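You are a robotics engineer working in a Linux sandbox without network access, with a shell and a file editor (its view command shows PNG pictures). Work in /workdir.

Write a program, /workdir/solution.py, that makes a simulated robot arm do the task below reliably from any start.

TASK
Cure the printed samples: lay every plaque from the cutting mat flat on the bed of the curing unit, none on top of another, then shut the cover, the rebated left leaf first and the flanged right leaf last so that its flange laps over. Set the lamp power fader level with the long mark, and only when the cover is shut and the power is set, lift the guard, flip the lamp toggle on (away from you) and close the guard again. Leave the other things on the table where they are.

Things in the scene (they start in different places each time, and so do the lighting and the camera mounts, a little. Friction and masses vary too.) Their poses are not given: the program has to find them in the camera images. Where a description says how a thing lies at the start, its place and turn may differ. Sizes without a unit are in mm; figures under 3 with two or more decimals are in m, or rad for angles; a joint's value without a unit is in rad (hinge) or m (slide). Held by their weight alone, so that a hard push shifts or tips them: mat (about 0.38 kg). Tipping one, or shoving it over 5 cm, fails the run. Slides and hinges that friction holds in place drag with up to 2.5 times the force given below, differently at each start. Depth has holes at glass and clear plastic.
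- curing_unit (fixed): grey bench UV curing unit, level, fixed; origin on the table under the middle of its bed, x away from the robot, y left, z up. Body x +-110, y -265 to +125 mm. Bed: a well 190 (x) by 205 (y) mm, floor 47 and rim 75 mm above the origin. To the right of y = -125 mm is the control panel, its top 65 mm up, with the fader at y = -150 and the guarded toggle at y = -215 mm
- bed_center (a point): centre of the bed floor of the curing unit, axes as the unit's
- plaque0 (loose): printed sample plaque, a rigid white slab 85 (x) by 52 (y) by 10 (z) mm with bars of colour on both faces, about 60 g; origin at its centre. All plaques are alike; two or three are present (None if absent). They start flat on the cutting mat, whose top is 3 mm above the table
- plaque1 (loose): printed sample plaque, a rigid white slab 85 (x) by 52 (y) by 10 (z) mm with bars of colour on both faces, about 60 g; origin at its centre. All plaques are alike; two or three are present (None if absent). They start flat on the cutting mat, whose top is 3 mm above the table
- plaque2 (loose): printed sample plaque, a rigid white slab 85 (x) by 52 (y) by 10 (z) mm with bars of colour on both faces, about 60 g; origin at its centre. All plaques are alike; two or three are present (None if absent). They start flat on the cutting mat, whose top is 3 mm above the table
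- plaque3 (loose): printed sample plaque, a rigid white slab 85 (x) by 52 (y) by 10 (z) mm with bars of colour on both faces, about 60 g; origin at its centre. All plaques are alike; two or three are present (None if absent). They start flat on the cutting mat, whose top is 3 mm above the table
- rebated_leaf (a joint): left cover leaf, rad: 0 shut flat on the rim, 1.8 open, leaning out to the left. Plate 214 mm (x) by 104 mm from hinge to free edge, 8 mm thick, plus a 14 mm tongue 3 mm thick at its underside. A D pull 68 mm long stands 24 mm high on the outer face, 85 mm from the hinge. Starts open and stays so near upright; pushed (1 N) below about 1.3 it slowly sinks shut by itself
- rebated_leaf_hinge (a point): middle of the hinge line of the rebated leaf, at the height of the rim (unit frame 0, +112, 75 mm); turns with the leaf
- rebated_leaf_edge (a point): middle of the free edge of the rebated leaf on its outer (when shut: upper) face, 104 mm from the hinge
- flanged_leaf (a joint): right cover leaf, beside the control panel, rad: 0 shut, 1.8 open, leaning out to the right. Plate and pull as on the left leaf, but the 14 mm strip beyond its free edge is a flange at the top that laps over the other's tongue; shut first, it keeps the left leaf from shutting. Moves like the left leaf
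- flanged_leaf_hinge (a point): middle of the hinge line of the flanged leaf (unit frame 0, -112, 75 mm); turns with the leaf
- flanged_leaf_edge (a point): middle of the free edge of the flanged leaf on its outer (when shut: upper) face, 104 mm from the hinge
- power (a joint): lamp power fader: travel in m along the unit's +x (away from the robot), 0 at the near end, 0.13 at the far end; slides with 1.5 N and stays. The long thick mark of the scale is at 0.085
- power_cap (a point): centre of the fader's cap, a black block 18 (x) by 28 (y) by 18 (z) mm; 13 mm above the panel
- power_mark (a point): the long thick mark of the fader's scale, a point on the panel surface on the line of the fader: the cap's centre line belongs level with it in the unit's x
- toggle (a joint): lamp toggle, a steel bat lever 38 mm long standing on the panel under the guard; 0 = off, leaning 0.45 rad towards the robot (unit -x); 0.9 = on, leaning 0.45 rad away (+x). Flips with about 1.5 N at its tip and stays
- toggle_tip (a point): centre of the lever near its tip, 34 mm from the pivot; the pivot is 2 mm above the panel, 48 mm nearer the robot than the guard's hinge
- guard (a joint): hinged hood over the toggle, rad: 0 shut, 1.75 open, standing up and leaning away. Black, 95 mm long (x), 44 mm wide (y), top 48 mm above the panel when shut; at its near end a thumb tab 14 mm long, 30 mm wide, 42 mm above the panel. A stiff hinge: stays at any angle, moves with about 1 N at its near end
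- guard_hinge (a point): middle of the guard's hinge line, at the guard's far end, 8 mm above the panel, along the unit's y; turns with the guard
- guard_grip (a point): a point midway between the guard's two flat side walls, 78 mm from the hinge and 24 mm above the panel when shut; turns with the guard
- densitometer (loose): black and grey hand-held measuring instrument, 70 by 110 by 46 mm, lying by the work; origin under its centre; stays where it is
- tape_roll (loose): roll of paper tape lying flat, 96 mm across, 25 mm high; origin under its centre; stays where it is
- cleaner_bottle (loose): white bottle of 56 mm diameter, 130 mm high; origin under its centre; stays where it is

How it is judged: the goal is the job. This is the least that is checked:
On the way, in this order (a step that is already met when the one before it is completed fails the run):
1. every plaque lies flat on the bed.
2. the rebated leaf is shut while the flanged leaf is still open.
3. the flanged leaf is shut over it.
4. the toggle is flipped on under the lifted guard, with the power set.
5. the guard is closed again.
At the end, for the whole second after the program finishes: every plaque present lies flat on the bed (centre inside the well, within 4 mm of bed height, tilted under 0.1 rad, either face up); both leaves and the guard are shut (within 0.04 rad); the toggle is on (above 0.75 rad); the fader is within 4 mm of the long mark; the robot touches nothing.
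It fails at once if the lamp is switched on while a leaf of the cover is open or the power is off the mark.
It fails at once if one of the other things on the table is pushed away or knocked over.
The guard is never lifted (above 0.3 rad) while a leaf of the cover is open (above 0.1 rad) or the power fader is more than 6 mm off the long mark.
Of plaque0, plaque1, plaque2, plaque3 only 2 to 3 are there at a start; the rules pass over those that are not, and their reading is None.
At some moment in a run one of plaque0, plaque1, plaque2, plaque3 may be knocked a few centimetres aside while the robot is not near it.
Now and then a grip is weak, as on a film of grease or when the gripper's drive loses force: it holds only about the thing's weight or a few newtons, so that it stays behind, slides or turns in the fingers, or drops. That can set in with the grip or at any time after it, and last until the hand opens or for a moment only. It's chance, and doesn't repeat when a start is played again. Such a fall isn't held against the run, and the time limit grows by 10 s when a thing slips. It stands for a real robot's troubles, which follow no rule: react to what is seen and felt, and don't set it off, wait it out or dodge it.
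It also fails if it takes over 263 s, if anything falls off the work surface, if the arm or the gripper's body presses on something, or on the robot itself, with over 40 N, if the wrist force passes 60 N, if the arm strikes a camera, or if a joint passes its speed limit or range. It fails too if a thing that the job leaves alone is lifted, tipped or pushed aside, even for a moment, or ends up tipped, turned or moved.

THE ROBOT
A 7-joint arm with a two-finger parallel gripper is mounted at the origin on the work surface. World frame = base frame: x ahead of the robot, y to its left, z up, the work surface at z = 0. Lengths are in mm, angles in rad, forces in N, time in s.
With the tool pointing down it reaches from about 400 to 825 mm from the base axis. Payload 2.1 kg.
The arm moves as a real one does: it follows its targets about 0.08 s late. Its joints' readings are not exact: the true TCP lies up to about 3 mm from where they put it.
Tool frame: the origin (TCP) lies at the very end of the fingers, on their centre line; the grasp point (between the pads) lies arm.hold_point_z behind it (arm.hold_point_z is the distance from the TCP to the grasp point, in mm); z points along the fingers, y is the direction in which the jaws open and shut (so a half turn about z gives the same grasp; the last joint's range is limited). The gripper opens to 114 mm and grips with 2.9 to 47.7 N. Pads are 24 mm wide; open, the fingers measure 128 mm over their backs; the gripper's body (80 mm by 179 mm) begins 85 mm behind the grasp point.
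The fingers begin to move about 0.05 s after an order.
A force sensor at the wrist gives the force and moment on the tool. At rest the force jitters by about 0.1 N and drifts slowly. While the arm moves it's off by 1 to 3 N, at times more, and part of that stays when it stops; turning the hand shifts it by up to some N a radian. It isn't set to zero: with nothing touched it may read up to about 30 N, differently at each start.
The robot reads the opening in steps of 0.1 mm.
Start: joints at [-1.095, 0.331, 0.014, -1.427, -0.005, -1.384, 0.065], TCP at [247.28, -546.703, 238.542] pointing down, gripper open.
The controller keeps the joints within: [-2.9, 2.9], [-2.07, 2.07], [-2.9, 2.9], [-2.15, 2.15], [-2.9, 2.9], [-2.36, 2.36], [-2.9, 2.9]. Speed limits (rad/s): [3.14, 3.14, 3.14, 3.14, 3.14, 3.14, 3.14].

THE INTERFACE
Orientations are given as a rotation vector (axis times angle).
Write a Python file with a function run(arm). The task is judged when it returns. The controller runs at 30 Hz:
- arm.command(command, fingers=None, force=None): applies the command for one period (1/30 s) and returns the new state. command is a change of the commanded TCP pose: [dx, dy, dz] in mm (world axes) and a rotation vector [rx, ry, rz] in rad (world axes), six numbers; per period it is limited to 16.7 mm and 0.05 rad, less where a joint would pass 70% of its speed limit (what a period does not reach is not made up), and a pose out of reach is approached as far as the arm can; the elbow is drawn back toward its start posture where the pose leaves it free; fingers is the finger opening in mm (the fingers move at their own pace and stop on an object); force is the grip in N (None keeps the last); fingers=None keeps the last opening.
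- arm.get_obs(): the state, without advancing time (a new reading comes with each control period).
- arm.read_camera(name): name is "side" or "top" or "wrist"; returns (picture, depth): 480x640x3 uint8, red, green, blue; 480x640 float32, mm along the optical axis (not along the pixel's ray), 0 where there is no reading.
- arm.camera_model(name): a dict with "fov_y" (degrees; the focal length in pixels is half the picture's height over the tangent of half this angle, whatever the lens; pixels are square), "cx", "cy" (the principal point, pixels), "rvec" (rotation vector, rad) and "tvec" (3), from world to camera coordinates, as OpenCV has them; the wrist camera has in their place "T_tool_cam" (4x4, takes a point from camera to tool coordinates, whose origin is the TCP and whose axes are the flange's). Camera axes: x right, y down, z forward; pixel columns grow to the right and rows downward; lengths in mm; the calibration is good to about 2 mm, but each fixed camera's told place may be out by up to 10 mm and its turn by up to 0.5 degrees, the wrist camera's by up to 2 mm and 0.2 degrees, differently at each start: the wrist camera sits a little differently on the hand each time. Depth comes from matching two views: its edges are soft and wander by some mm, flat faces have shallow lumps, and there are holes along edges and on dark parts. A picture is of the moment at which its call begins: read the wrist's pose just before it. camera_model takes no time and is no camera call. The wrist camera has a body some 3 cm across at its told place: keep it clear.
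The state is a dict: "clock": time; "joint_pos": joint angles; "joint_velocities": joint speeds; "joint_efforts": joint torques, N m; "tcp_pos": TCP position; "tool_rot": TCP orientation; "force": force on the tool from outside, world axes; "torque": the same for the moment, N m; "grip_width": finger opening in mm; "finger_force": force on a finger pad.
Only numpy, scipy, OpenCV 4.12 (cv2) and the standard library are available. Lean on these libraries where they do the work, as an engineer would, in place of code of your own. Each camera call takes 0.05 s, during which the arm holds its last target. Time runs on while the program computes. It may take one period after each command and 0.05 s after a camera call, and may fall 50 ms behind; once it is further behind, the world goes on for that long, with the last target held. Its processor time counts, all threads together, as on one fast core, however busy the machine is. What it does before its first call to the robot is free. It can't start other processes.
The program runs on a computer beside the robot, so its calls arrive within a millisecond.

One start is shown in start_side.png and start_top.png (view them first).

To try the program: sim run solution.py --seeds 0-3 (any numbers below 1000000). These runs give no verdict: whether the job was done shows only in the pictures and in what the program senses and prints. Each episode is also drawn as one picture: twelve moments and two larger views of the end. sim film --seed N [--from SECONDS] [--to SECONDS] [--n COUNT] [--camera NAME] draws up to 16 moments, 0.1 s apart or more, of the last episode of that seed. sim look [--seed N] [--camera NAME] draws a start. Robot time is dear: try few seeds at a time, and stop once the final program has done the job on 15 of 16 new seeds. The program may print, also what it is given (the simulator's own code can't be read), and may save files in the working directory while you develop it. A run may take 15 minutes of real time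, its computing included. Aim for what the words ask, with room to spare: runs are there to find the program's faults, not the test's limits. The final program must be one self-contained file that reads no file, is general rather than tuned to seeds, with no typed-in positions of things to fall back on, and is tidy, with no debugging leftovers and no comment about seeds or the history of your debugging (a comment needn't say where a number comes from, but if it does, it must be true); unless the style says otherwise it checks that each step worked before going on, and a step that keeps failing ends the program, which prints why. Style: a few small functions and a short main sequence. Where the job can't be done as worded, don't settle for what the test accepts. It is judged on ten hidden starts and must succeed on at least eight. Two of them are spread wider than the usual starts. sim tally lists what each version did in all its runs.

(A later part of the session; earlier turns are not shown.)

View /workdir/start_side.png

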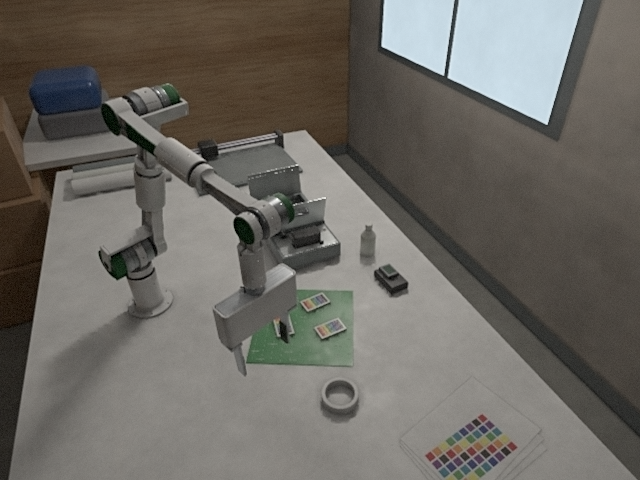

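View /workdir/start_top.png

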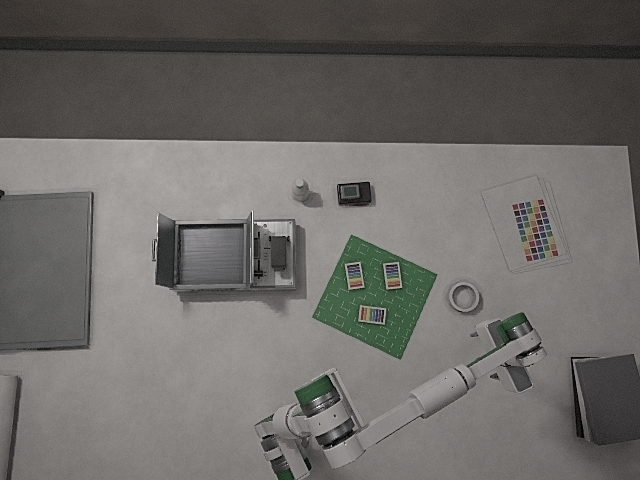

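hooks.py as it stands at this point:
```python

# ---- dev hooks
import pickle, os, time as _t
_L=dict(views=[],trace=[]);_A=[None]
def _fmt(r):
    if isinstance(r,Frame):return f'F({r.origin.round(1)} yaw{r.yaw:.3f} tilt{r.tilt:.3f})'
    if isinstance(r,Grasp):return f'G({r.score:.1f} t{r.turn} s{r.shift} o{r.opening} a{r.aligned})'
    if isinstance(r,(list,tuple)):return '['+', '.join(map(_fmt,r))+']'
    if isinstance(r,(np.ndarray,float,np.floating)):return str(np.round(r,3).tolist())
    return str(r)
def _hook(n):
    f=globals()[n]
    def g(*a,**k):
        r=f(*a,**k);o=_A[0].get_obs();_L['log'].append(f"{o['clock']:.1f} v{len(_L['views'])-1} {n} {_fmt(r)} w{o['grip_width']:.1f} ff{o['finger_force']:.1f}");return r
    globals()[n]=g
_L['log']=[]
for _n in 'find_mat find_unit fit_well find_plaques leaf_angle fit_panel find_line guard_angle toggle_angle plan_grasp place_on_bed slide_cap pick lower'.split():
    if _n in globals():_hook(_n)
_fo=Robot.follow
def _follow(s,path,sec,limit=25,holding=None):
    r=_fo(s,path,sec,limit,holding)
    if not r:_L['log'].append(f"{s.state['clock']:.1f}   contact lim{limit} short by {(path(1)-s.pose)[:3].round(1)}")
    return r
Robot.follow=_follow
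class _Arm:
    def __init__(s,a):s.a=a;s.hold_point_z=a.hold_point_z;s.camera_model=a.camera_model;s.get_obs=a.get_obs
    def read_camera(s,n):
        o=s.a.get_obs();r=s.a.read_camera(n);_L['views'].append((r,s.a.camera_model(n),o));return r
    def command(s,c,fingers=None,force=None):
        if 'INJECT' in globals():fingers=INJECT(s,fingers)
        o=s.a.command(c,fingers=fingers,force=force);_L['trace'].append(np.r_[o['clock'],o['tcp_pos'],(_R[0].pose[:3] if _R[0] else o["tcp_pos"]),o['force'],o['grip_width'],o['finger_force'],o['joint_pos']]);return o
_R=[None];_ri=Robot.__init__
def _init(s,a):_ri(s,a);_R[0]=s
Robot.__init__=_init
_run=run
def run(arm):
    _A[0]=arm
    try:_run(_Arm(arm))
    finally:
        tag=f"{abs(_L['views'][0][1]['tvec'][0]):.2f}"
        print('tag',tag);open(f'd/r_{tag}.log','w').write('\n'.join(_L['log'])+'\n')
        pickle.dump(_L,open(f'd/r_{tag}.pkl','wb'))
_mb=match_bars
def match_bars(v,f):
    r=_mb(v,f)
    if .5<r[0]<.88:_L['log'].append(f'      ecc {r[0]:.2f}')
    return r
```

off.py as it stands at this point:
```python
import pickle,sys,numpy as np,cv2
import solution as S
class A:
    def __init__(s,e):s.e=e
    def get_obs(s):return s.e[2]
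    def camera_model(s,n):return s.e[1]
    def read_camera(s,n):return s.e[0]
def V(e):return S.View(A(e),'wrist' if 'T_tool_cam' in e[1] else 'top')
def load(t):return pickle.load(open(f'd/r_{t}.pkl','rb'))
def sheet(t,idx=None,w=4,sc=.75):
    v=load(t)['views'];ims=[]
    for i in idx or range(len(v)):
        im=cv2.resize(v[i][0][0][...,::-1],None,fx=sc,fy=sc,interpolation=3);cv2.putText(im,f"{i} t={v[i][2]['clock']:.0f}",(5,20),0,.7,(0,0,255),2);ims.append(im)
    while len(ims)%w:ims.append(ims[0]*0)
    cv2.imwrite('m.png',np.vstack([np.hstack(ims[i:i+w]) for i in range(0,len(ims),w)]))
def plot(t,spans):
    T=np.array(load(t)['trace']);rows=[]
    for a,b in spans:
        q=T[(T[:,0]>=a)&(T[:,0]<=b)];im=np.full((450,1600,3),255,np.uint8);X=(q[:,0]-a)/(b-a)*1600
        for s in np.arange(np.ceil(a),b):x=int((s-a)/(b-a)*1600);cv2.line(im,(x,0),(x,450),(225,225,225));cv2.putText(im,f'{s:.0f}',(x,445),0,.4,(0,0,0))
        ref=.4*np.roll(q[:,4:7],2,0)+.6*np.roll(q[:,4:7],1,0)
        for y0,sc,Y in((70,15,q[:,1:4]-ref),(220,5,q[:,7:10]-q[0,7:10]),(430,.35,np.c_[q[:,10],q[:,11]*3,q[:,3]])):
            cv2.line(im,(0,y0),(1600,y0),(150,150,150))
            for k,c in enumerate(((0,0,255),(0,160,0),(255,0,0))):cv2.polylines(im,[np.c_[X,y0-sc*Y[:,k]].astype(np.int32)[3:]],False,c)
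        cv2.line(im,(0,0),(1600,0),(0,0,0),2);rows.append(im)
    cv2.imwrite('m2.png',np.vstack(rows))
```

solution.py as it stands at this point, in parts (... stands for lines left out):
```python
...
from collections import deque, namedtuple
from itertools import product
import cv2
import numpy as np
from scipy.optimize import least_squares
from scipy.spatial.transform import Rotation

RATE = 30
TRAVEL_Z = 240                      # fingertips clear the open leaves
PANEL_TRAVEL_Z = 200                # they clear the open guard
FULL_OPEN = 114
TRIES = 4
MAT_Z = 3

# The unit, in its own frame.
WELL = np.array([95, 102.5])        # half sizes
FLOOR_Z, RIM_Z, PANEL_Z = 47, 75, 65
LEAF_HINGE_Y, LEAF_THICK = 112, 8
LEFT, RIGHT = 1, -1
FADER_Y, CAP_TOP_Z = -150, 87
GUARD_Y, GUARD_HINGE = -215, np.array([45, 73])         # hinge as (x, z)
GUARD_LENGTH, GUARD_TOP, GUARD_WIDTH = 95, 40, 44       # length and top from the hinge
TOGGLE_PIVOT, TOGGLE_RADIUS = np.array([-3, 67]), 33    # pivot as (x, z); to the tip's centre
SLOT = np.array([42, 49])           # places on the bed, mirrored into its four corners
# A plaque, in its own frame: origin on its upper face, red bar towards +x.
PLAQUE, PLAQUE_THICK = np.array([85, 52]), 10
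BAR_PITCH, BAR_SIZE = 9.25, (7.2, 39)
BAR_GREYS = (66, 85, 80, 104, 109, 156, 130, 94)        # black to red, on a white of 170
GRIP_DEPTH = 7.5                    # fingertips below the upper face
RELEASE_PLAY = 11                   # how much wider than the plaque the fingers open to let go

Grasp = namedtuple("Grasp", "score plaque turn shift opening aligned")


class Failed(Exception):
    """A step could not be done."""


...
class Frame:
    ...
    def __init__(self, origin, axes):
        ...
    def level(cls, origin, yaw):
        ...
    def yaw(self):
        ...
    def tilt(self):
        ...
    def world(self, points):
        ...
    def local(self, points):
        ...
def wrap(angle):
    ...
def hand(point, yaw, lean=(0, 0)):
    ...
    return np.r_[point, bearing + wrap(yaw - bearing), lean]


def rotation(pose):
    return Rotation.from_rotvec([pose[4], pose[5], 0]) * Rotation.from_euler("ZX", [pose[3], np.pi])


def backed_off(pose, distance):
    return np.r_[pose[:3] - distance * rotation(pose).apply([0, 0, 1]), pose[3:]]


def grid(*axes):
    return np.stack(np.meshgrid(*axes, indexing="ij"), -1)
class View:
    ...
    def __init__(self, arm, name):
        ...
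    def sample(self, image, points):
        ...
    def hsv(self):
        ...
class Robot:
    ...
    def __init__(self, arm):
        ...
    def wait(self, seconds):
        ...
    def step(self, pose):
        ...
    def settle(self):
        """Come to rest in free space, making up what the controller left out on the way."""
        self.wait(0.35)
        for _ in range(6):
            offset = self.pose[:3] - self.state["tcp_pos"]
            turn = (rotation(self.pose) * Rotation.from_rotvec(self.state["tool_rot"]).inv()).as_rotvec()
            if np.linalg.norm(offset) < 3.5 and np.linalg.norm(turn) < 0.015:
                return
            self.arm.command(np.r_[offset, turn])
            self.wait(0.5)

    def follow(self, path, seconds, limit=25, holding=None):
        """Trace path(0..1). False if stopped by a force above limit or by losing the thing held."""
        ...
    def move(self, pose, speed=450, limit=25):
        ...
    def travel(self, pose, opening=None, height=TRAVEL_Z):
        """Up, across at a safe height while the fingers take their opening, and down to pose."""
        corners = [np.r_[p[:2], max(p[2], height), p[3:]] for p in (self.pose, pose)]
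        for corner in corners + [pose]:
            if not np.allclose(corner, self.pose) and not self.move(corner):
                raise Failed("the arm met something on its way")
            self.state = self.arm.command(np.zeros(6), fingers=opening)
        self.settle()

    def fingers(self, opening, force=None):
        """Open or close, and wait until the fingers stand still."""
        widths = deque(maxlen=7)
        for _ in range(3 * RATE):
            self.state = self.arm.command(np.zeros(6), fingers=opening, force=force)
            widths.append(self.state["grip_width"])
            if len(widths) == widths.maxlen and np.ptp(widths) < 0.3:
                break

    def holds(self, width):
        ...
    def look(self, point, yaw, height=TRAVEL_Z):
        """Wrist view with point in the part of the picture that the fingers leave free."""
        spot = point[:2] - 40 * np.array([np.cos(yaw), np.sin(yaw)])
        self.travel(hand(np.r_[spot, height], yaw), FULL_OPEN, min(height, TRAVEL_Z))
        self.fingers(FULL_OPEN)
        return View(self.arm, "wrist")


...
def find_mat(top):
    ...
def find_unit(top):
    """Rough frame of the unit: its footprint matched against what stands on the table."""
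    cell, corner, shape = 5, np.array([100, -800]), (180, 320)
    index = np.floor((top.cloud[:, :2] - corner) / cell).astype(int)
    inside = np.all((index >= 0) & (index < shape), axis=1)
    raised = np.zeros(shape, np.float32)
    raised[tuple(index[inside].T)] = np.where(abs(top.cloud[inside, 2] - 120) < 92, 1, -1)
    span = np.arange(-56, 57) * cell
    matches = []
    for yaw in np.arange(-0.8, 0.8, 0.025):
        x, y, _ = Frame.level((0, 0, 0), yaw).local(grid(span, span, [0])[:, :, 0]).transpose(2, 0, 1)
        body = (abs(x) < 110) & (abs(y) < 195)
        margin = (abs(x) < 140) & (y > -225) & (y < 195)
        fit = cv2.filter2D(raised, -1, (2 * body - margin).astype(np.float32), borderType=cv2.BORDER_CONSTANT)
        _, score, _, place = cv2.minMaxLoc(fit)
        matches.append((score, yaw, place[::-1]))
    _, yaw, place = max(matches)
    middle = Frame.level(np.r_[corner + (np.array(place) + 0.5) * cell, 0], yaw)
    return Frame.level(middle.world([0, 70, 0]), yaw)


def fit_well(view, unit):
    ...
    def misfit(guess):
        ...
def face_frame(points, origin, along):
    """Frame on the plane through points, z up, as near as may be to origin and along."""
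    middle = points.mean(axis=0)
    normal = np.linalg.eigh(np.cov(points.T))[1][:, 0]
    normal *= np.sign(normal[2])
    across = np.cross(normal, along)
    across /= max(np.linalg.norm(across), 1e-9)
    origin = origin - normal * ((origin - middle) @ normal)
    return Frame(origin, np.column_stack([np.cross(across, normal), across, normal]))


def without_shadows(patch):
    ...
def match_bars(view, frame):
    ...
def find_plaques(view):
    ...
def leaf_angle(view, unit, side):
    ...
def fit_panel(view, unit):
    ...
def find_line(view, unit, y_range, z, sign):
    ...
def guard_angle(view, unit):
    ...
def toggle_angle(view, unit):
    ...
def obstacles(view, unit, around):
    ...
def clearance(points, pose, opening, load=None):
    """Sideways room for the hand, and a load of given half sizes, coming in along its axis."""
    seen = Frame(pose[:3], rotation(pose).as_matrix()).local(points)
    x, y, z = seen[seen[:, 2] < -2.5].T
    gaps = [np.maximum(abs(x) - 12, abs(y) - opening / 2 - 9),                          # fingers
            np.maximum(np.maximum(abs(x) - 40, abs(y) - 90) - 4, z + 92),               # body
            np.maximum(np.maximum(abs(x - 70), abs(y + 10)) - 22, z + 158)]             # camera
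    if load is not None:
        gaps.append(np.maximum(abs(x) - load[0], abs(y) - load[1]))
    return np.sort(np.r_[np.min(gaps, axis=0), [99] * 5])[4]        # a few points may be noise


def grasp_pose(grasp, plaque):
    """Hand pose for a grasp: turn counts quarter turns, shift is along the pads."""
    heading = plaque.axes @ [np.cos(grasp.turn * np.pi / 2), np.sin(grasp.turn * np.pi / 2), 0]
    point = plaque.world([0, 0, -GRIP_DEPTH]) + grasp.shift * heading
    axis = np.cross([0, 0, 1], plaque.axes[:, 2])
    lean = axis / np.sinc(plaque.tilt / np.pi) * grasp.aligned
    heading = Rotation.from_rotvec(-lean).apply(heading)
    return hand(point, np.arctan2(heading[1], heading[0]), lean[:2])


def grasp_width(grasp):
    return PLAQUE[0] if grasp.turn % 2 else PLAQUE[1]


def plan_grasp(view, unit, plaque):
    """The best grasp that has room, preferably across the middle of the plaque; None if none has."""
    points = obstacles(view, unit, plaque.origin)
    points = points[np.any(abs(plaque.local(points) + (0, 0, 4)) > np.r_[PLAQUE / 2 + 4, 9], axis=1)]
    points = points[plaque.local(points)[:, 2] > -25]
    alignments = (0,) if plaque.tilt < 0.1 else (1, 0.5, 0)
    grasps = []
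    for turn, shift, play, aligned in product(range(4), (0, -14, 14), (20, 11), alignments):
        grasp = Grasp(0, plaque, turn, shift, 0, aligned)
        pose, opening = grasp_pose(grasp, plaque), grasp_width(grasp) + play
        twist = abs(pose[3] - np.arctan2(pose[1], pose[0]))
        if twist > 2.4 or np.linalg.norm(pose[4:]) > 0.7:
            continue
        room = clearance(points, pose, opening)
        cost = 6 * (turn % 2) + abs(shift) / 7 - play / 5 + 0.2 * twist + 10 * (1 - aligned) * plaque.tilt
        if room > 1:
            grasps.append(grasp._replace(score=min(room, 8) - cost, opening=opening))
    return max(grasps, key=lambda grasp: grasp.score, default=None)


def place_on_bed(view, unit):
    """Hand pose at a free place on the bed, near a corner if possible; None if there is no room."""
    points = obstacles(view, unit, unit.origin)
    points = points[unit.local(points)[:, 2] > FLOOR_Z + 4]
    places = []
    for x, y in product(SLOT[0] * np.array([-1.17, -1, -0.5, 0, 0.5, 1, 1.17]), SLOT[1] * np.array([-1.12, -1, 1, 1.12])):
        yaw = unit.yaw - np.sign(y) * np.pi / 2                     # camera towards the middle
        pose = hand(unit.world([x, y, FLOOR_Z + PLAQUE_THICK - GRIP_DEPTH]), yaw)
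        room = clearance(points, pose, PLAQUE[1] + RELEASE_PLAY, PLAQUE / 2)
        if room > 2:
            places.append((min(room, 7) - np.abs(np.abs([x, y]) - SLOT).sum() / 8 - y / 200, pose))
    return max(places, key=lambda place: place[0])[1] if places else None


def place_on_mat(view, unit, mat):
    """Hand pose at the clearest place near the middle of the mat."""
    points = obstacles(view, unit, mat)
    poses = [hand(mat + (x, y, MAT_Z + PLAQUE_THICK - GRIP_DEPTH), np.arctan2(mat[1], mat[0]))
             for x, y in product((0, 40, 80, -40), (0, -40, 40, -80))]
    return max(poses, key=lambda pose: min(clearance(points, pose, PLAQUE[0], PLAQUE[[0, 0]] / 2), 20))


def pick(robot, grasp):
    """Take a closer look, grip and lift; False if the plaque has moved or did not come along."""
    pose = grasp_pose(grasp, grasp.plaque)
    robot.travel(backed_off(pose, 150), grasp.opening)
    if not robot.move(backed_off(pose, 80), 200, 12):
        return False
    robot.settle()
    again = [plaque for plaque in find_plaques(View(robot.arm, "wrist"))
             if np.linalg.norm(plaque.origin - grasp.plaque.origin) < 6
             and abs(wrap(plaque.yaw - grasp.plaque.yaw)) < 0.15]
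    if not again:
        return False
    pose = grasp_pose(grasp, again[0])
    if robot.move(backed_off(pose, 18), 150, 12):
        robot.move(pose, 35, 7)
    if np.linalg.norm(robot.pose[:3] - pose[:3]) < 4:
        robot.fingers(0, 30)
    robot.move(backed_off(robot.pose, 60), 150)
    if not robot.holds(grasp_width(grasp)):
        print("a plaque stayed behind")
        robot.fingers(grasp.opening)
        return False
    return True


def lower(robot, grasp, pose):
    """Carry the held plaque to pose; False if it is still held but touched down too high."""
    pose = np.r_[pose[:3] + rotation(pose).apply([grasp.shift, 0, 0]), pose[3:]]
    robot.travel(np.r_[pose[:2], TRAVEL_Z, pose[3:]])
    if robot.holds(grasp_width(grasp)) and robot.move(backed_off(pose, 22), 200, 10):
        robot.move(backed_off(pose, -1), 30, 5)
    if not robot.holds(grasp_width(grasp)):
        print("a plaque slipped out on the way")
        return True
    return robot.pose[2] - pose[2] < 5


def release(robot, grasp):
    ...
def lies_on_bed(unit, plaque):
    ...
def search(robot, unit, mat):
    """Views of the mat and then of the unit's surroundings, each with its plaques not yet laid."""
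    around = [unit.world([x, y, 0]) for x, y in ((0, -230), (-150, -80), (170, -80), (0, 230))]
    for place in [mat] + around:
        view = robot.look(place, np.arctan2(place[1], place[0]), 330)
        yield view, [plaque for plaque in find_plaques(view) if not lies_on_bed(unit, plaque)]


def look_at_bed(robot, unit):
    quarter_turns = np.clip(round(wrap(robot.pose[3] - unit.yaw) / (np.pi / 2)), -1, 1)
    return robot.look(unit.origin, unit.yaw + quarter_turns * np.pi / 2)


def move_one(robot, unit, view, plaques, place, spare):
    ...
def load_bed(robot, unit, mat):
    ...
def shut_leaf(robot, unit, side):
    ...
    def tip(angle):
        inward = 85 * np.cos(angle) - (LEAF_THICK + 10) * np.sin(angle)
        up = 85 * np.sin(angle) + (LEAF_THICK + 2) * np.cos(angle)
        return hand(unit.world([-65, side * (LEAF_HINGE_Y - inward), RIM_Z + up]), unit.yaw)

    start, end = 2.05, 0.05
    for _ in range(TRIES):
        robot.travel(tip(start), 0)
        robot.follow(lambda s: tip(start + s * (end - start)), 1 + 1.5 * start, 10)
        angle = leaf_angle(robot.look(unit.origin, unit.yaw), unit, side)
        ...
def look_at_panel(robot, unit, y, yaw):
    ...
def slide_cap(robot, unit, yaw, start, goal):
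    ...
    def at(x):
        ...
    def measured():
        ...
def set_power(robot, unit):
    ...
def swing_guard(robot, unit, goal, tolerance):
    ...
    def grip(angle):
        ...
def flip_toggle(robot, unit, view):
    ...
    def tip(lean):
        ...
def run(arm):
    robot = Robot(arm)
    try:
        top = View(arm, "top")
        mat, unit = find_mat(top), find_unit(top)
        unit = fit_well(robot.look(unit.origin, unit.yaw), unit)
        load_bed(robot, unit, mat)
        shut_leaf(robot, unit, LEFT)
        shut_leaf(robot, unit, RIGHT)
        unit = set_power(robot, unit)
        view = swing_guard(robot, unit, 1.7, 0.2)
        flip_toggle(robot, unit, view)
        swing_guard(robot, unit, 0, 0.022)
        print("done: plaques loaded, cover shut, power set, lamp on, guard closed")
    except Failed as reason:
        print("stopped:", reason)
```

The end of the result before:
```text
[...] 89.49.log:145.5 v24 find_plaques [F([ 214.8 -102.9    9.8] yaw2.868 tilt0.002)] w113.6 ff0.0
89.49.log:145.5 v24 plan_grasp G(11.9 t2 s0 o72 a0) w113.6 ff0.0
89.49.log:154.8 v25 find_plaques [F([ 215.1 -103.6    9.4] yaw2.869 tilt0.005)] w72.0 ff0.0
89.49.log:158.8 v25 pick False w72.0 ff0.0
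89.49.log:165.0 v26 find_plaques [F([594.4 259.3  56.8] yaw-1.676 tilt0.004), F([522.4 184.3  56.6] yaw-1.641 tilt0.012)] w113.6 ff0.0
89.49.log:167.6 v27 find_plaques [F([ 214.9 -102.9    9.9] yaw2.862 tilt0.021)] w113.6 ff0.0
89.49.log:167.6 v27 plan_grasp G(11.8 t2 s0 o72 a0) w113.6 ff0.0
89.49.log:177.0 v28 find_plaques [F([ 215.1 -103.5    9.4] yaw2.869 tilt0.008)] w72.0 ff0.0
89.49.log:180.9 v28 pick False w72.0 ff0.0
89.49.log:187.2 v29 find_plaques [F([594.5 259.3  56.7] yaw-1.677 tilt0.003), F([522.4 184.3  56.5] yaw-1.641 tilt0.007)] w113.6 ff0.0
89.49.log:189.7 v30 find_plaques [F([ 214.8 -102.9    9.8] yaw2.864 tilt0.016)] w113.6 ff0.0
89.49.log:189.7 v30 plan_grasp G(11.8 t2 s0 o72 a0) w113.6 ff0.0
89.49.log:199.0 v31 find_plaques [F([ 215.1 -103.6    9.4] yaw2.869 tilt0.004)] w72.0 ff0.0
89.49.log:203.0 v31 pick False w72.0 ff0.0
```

```bash
cd /workdir; rm d/r_89.49.pkl d/r_88.05.pkl; cat > k.py <<'E'
from off import *
import glob
from scipy.optimize import least_squares
from scipy.spatial.transform import Rotation as R
np.set_printoptions(suppress=True,linewidth=150)
T=np.vstack([np.array(pickle.load(open(p,'rb'))['trace']) for p in glob.glob('d/r_*.pkl')+glob.glob('old/r_*.pkl')])
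r=np.hypot(T[:,1],T[:,2]);q=T[:,12:]
print('jmin',q.min(0).round(2),'jmax',q.max(0).round(2))
k=np.argsort(r)[:600:40];print(np.c_[r,T[:,3],q][k].round(2))
T=T[::25];q=T[:,12:]
def fk(p,q,sg):
    M=R.identity(len(q));P=np.zeros((len(q),3))
    for i,ax in enumerate('zyzyzyz'):
        M=M*R.from_euler(ax,sg[i]*q[:,i])
        if i<6:P=P+M.apply(p[i*3:i*3+3])
        else:P=P+M.apply([0,0,p[18]])
    return P
for sg in([1,1,1,-1,1,-1,1],[1,1,1,-1,-1,-1,1]):
    f=least_squares(lambda p:np.r_[(fk(p,q,sg)-T[:,1:4]).ravel(),p*1e-3],np.zeros(19));print(f.x.round(1),np.abs(f.fun).max())
E
python3 k.py; sim film --seed 0 --from 16.6 --to 18.2 --n 16 --camera side;sim film --seed 0 --from 24 --to 38 --n 8 --camera side
```

View /workdir/pics/part_4_0.png

```text
jmin [-1.1  -0.23 -1.61 -2.15 -0.14 -1.57 -1.58] jmax [ 2.05  0.67  0.59 -1.18  0.55 -0.76  2.42]
[[356.39  12.99   1.41   0.46  -0.98  -2.14   0.52  -0.82   0.31]
 [360.95 180.6    1.92   0.3   -1.46  -1.93   0.32  -1.2    0.55]
 [361.61  88.91   0.96   0.04  -0.41  -2.15   0.02  -0.96   0.75]
 [362.04  81.6    1.03   0.07  -0.48  -2.15   0.04  -0.94   0.73]
 [363.22 155.88   0.61  -0.1   -0.05  -2.1   -0.01  -1.14   0.77]
 [364.41  42.05   1.15   0.37  -0.98  -2.11   0.4   -0.86  -0.87]
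 [365.82 238.51   1.81   0.23  -1.59  -1.84   0.24  -1.32  -0.64]
 [366.15  14.8    1.02   0.37  -0.84  -2.15   0.39  -0.78  -0.87]
 [367.27  58.66   0.83   0.15  -0.59  -2.15   0.11  -0.87  -0.62]
 [367.97 117.74   0.41  -0.03  -0.14  -2.14  -0.01  -1.03  -0.53]
 [382.84 289.69   0.62  -0.15   0.02  -1.84   0.    -1.45   0.4 ]
 [393.49 239.44  -0.22  -0.18   0.48  -1.97   0.08  -1.33   0.49]
 [396.58 329.16   0.6   -0.13   0.09  -1.74   0.01  -1.54   0.08]
 [402.03 246.18  -0.47  -0.13   0.31  -1.92   0.04  -1.34   0.27]
 [411.97 330.97   0.43  -0.1    0.07  -1.7    0.01  -1.53   0.07]]
[ -0.   33.2 213.6   0.   33.2 237.5   0.  -33.7 237.5  -0.  -33.7 225.8   0.  -18.  225.8  -0.  -18.  170.1 170.1] 0.23751498589649583
[  84.2   33.    18.1  -86.7   32.2  236.    85.9  -59.7  237.1  317.6  -61.   225.7 -319.    13.2  226.8   84.5    5.1   72.1   72. ] 21.859677406701167
picture: /workdir/pics/part_4_0.png
picture: /workdir/pics/part_5_0.png
```

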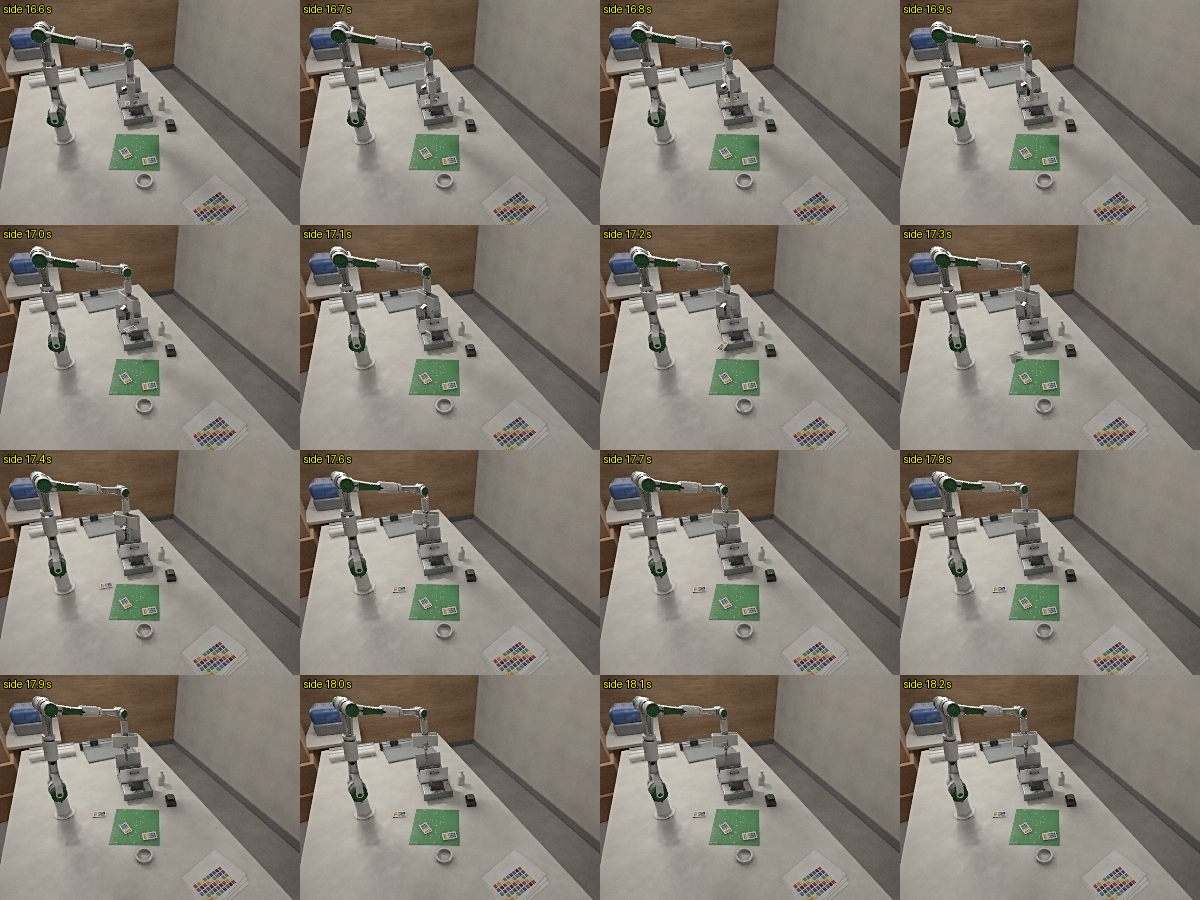

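```bash
cd /workdir; cat > p4.py <<'E'
exec(open('ed.py').read())
rep('Grasp = namedtuple("Grasp", "score plaque turn shift opening aligned")','''# turn: quarter turns from the plaque's length; shift: along the pads; pitch: about the jaws' axis;
# aligned: the share of the plaque's tilt that the hand follows.
Grasp = namedtuple("Grasp", "plaque turn shift pitch aligned opening score", defaults=(0, 0))''')
rep("MAT_Z = 3\n","MAT_Z = 3\nSHOULDER, HAND_LENGTH, WRIST_REACH = np.array([0, 0, 214]), 340, (405, 900)\n")
rep("def grid(",'''def reachable(pose):
    """Whether the wrist lies within the elbow's range and the last joint well within its own."""
    distance = np.linalg.norm(backed_off(pose, HAND_LENGTH)[:3] - SHOULDER)
    return WRIST_REACH[0] < distance < WRIST_REACH[1] and abs(pose[3] - np.arctan2(pose[1], pose[0])) < 2.3


def unit_vector(vector):
    return vector / max(np.linalg.norm(vector), 1e-9)


def grid(''')
rep('''    across = np.cross(normal, along)
    across /= max(np.linalg.norm(across), 1e-9)
''','''    across = unit_vector(np.cross(normal, along))
''')
rep('''            self.wait(0.5)

    def follow''','''            self.wait(0.5)
        raise Failed("the arm cannot reach a pose")

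    def follow''')
rep("/ 1.35)","/ 1.2)")
between("        corners = [np.r_","    def fingers",'''        above, over = (np.r_[p[:2], max(p[2], height), p[3:]] for p in (self.pose, pose))
        for corner in (above, over, pose):
            moves = not np.allclose(corner, self.pose)
            if moves and not self.move(corner):
                raise Failed("the arm met something on its way")
            if corner is above:
                self.state = self.arm.command(np.zeros(6), fingers=opening)
            elif moves:
                self.settle()

''')
rep('''        self.fingers(FULL_OPEN)
        return View''','''        self.fingers(FULL_OPEN)
        return View''')
between("def grasp_pose","def pick(",'''def grasp_pose(grasp, plaque):
    """Hand pose of a grasp on a plaque that lies at the given frame."""
    up = unit_vector(grasp.aligned * plaque.axes[:, 2] + (0, 0, 1 - grasp.aligned))
    along = plaque.axes @ [np.cos(grasp.turn * np.pi / 2), np.sin(grasp.turn * np.pi / 2), 0]
    ahead = unit_vector(along - up * (along @ up))
    cos, sin = np.cos(grasp.pitch), np.sin(grasp.pitch)
    point = plaque.world([0, 0, -GRIP_DEPTH]) + (grasp.shift - PAD_HALF * sin) * along + PAD_HALF * abs(sin) * up
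    up, ahead = cos * up + sin * ahead, cos * ahead - sin * up
    lean = unit_vector(np.cross([0, 0, 1], up)) * np.arccos(min(up[2], 1))
    ahead = Rotation.from_rotvec(-lean).apply(ahead)
    return hand(point, np.arctan2(ahead[1], ahead[0]), lean[:2])


def grasp_width(grasp):
    return PLAQUE[0] if grasp.turn % 2 else PLAQUE[1]


def plan_grasp(view, unit, plaque, missed):
    """The best grasp that has room, if possible upright across the plaque's middle; else None."""
    points = obstacles(view, unit, plaque.origin)
    local = plaque.local(points)
    points = points[np.any(abs(local + (0, 0, 4)) > np.r_[PLAQUE / 2 + 4, 9], axis=1) & (local[:, 2] > -25)]
    pitches = (0, 0.3, -0.3, 0.55, -0.55, 0.8, -0.8)
    alignments = (0,) if plaque.tilt < 0.1 else (1, 0.5, 0)
    best = None
    for pitch, turn, shift, aligned, play in product(pitches, range(4), (0, -14, 14), alignments, (20, 11)):
        grasp = Grasp(plaque, turn, shift, pitch, aligned)
        pose, opening = grasp_pose(grasp, plaque), grasp_width(grasp) + play
        cost = (6 * (turn % 2) + abs(shift) / 7 + (20 - play) / 5 + 20 * abs(pitch) + 10 * (1 - aligned) * plaque.tilt
                + 0.3 * abs(pose[3] - loading_yaw(unit))
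                + 2 * sum(np.all(abs(pose - old) < (6, 6, 6, 0.2, 0.1, 0.1)) for old in missed))
        if (best and 8 - cost <= best.score) or not reachable(pose) or np.linalg.norm(pose[4:]) > 0.9:
            continue
        room = min(clearance(points, pose, opening), 8)
        if room > 1 and (best is None or room - cost > best.score):
            best = grasp._replace(opening=opening, score=room - cost)
    return best


def loading_yaw(unit):
    """Jaws along the unit's x, so that the hand fits between the open leaves."""
    return unit.yaw + np.pi / 2


def place_on_bed(view, unit):
    """A free place on the bed as a level frame, near a corner if possible; None if there is no room."""
    points = obstacles(view, unit, unit.origin)
    points = points[unit.local(points)[:, 2] > FLOOR_Z + 4]
    places = []
    for spot in product((-1.17, -1, -0.5, 0, 0.5, 1, 1.17), (-1.12, -1, 1, 1.12)):
        x, y = SLOT * spot
        place = Frame.level(unit.world([x, y, FLOOR_Z + PLAQUE_THICK]), loading_yaw(unit))
        pose = hand(place.world([0, 0, -GRIP_DEPTH]), place.yaw)
        room = clearance(points, pose, PLAQUE[1] + RELEASE_PLAY, PLAQUE / 2)
        if room > 2 and reachable(pose):
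            places.append((min(room, 7) - np.abs(np.abs([x, y]) - SLOT).sum() / 8 + y / 200, place))
    return max(places, key=lambda place: place[0])[1] if places else None


def place_on_mat(view, unit, mat, grasp):
    """The clearest place near the middle of the mat, as a level frame."""
    points = obstacles(view, unit, mat)
    points = points[points[:, 2] > MAT_Z + 5]

    def room(place):
        pose = placing_pose(grasp, place)
        return min(clearance(points, pose, PLAQUE[0], PLAQUE[[0, 0]] / 2), 20) if reachable(pose) else -99

    return max((Frame.level(mat + (x, y, MAT_Z + PLAQUE_THICK), yaw)
                for yaw, x, y in product((0, 1.5, -1.5), (0, 40, 80, -40), (0, -40, 40, -80))), key=room)


def placing_pose(grasp, place):
    """Hand pose that sets the held plaque down at place, the pads along the place's x."""
    return grasp_pose(grasp._replace(turn=0), place)


''')
between("def lower(","    robot.travel(np.r_[pose[:2], TRAVEL_Z",'''def lower(robot, grasp, place):
    """Carry the held plaque to place; False if it is still held but touched down too high."""
    pose = placing_pose(grasp, place)
''')
rep('''    robot.travel(np.r_[pose[:2], TRAVEL_Z, pose[3:]])
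    if robot.holds(grasp_width(grasp)) and robot.move(backed_off(pose, 22), 200, 10):
        robot.move(backed_off(pose, -1), 30, 5)
''','''    robot.travel(raised(pose, TRAVEL_Z - pose[2]))
    if robot.holds(grasp_width(grasp)) and robot.move(raised(pose, 22), 250, 10):
        robot.move(raised(pose, -1), 30, 5)
''')
rep("def backed_off(",'''def raised(pose, height):
    return pose + (0, 0, height, 0, 0, 0)


def backed_off(''')
rep('''    raised = np.zeros(shape, np.float32)
    raised[tuple''','''    standing = np.zeros(shape, np.float32)
    standing[tuple''')
rep("cv2.filter2D(raised,","cv2.filter2D(standing,")
rep("abs(x) - 12, abs(y) - opening","abs(x) - PAD_HALF, abs(y) - opening")
rep("FULL_OPEN = 114","FULL_OPEN, PAD_HALF = 114, 12")
between("def look_at_bed","# -------",'''def move_one(robot, unit, grasp, place, mat_view, mat):
    """Take a plaque to place on the bed or, if it cannot be laid there, to the mat; False if not picked."""
    if not pick(robot, grasp):
        return False
    fits = place is not None and grasp_width(grasp) == PLAQUE[1] and grasp.pitch == 0
    if not (fits and lower(robot, grasp, place)):
        print("setting a plaque down on the mat to take it again")
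        lower(robot, grasp, place_on_mat(mat_view, unit, mat, grasp))
    release(robot, grasp)
    return True


def load_bed(robot, unit, mat):
    """Move plaques until as many lie flat on the bed as were ever seen, and the mat is bare."""
    total, mat_view, missed = 2, None, []
    for _ in range(10):
        bed = robot.look(unit.origin, loading_yaw(unit))
        seen = find_plaques(bed)
        laid = [plaque for plaque in seen if lies_on_bed(unit, plaque)]
        view, loose = bed, [plaque for plaque in seen if plaque not in laid]
        place = place_on_bed(bed, unit)
        if place is None and not loose and 0 < len(laid) < total:   # one lies in the way of the next
            loose = [min(laid, key=lambda plaque: np.linalg.norm(plaque.origin - unit.origin))]
        if not loose or mat_view is None:
            for index, (view, loose) in enumerate(search(robot, unit, mat)):
                mat_view = mat_view if index else view
                total = max(total, len(laid) + len(loose))
                if len(laid) == total:
                    return
                if loose:
                    break
            else:
                raise Failed(f"{total - len(laid)} of {total} plaques cannot be found")
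        grasps = [grasp for grasp in (plan_grasp(view, unit, plaque, missed) for plaque in loose) if grasp]
        if not grasps:
            raise Failed("a plaque lies where the hand cannot grip it")
        grasp = max(grasps, key=lambda grasp: grasp.score)
        if not move_one(robot, unit, grasp, place, mat_view, mat):
            missed.append(grasp_pose(grasp, grasp.plaque))
    raise Failed("the plaques could not all be laid on the bed")


''')
rep("fit_well(robot.look(unit.origin, unit.yaw), unit)","fit_well(robot.look(unit.origin, loading_yaw(unit)), unit)")
rep("leaf_angle(robot.look(unit.origin, unit.yaw), unit, side)","leaf_angle(robot.look(unit.origin, unit.yaw), unit, side)")
open('solution.py','w').write(s)
h=open('hooks.py').read()
h=h.replace("a{r.aligned})","a{r.aligned} p{r.pitch})").replace("_L['views'].append((r,","_L['views'].append(((r[0],r[1].astype(np.float16)),")
h=h.replace("pickle.dump(_L,","_L['views']=_L['views'][:38];pickle.dump(_L,").replace("place_on_bed slide","place_on_bed place_on_mat slide")
open('hooks.py','w').write(h)
E
python3 p4.py; sed -i 's/def read_camera(s,n):return s.e\[0\]/def read_camera(s,n):return s.e[0][0],s.e[0][1].astype(np.float32)/' off.py
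python3 -c "
from off import *
import time
L=load('102.77');u=S.Frame.level([516.7,311.4,1.1],-.09);v=V(L['views'][3]);p=S.find_plaques(v)
t=time.time();g=S.plan_grasp(v,u,p[0],[]);print(g[1:],time.time()-t,S.grasp_pose(g,p[0]))
for xy,yaw in(((215,-103),2.86),((170,82),-1.33),((300,0),.7),((250,0),.78)):
  q=S.Frame.level([*xy,10],yaw);t=time.time();g=S.plan_grasp(v,u,q,[]);print(g and (g[1:],S.grasp_pose(g,q).round(2),S.placing_pose(g,S.place_on_mat(v,u,np.array([496,-143,0.]),g)).round(2)),time.time()-t)
w=S.fit_well(V(L['views'][2]),u);print(w.origin,w.yaw,S.place_on_bed(V(L['views'][2]),u).origin)"
```

```text
(0, 0, 0, 0, np.int64(72), np.float64(7.243847937780341)) 0.016276121139526367 [ 552.38649571 -206.92830655    5.44890597   -0.94330715    0.
    0.        ]
((2, 0, 0.55, 0, np.int64(72), np.float64(-3.5287166941154062)), array([ 2.0897e+02, -1.0126e+02,  8.7700e+00, -2.8000e-01,  1.5000e-01,
        5.3000e-01]), array([ 5.6973e+02, -1.0300e+02,  1.1770e+01,  0.0000e+00,  0.0000e+00,
        5.5000e-01])) 0.03291797637939453
((1, 0, 0.8, 0, np.int64(105), np.float64(-16.673156553227894)), array([161.64,  79.95,  11.11,   0.24,  -0.19,   0.78]), array([ 567.39, -103.  ,   14.11,    0.  ,    0.  ,    0.8 ])) 0.03438401222229004
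((0, 14, 0.3, 0, np.int64(72), np.float64(-2.860209065817209)), array([ 3.08e+02,  6.73e+00,  6.05e+00,  7.00e-01, -1.90e-01,  2.30e-01]), array([ 5.8645e+02, -1.0300e+02,  9.0500e+00,  0.0000e+00,  0.0000e+00,
        3.0000e-01])) 0.03151106834411621
((0, 14, 0.55, 0, np.int64(72), np.float64(-5.445375320267367)), array([255.49,   5.43,   8.77,   0.78,  -0.39,   0.39]), array([ 5.8373e+02, -1.4300e+02,  1.1770e+01, -0.0000e+00,  0.0000e+00,
        5.5000e-01])) 0.03110218048095703
[516.40852137 311.46168019   0.88417289] -0.09343318262230703 [479.27403412 363.97658298  58.1       ]
```

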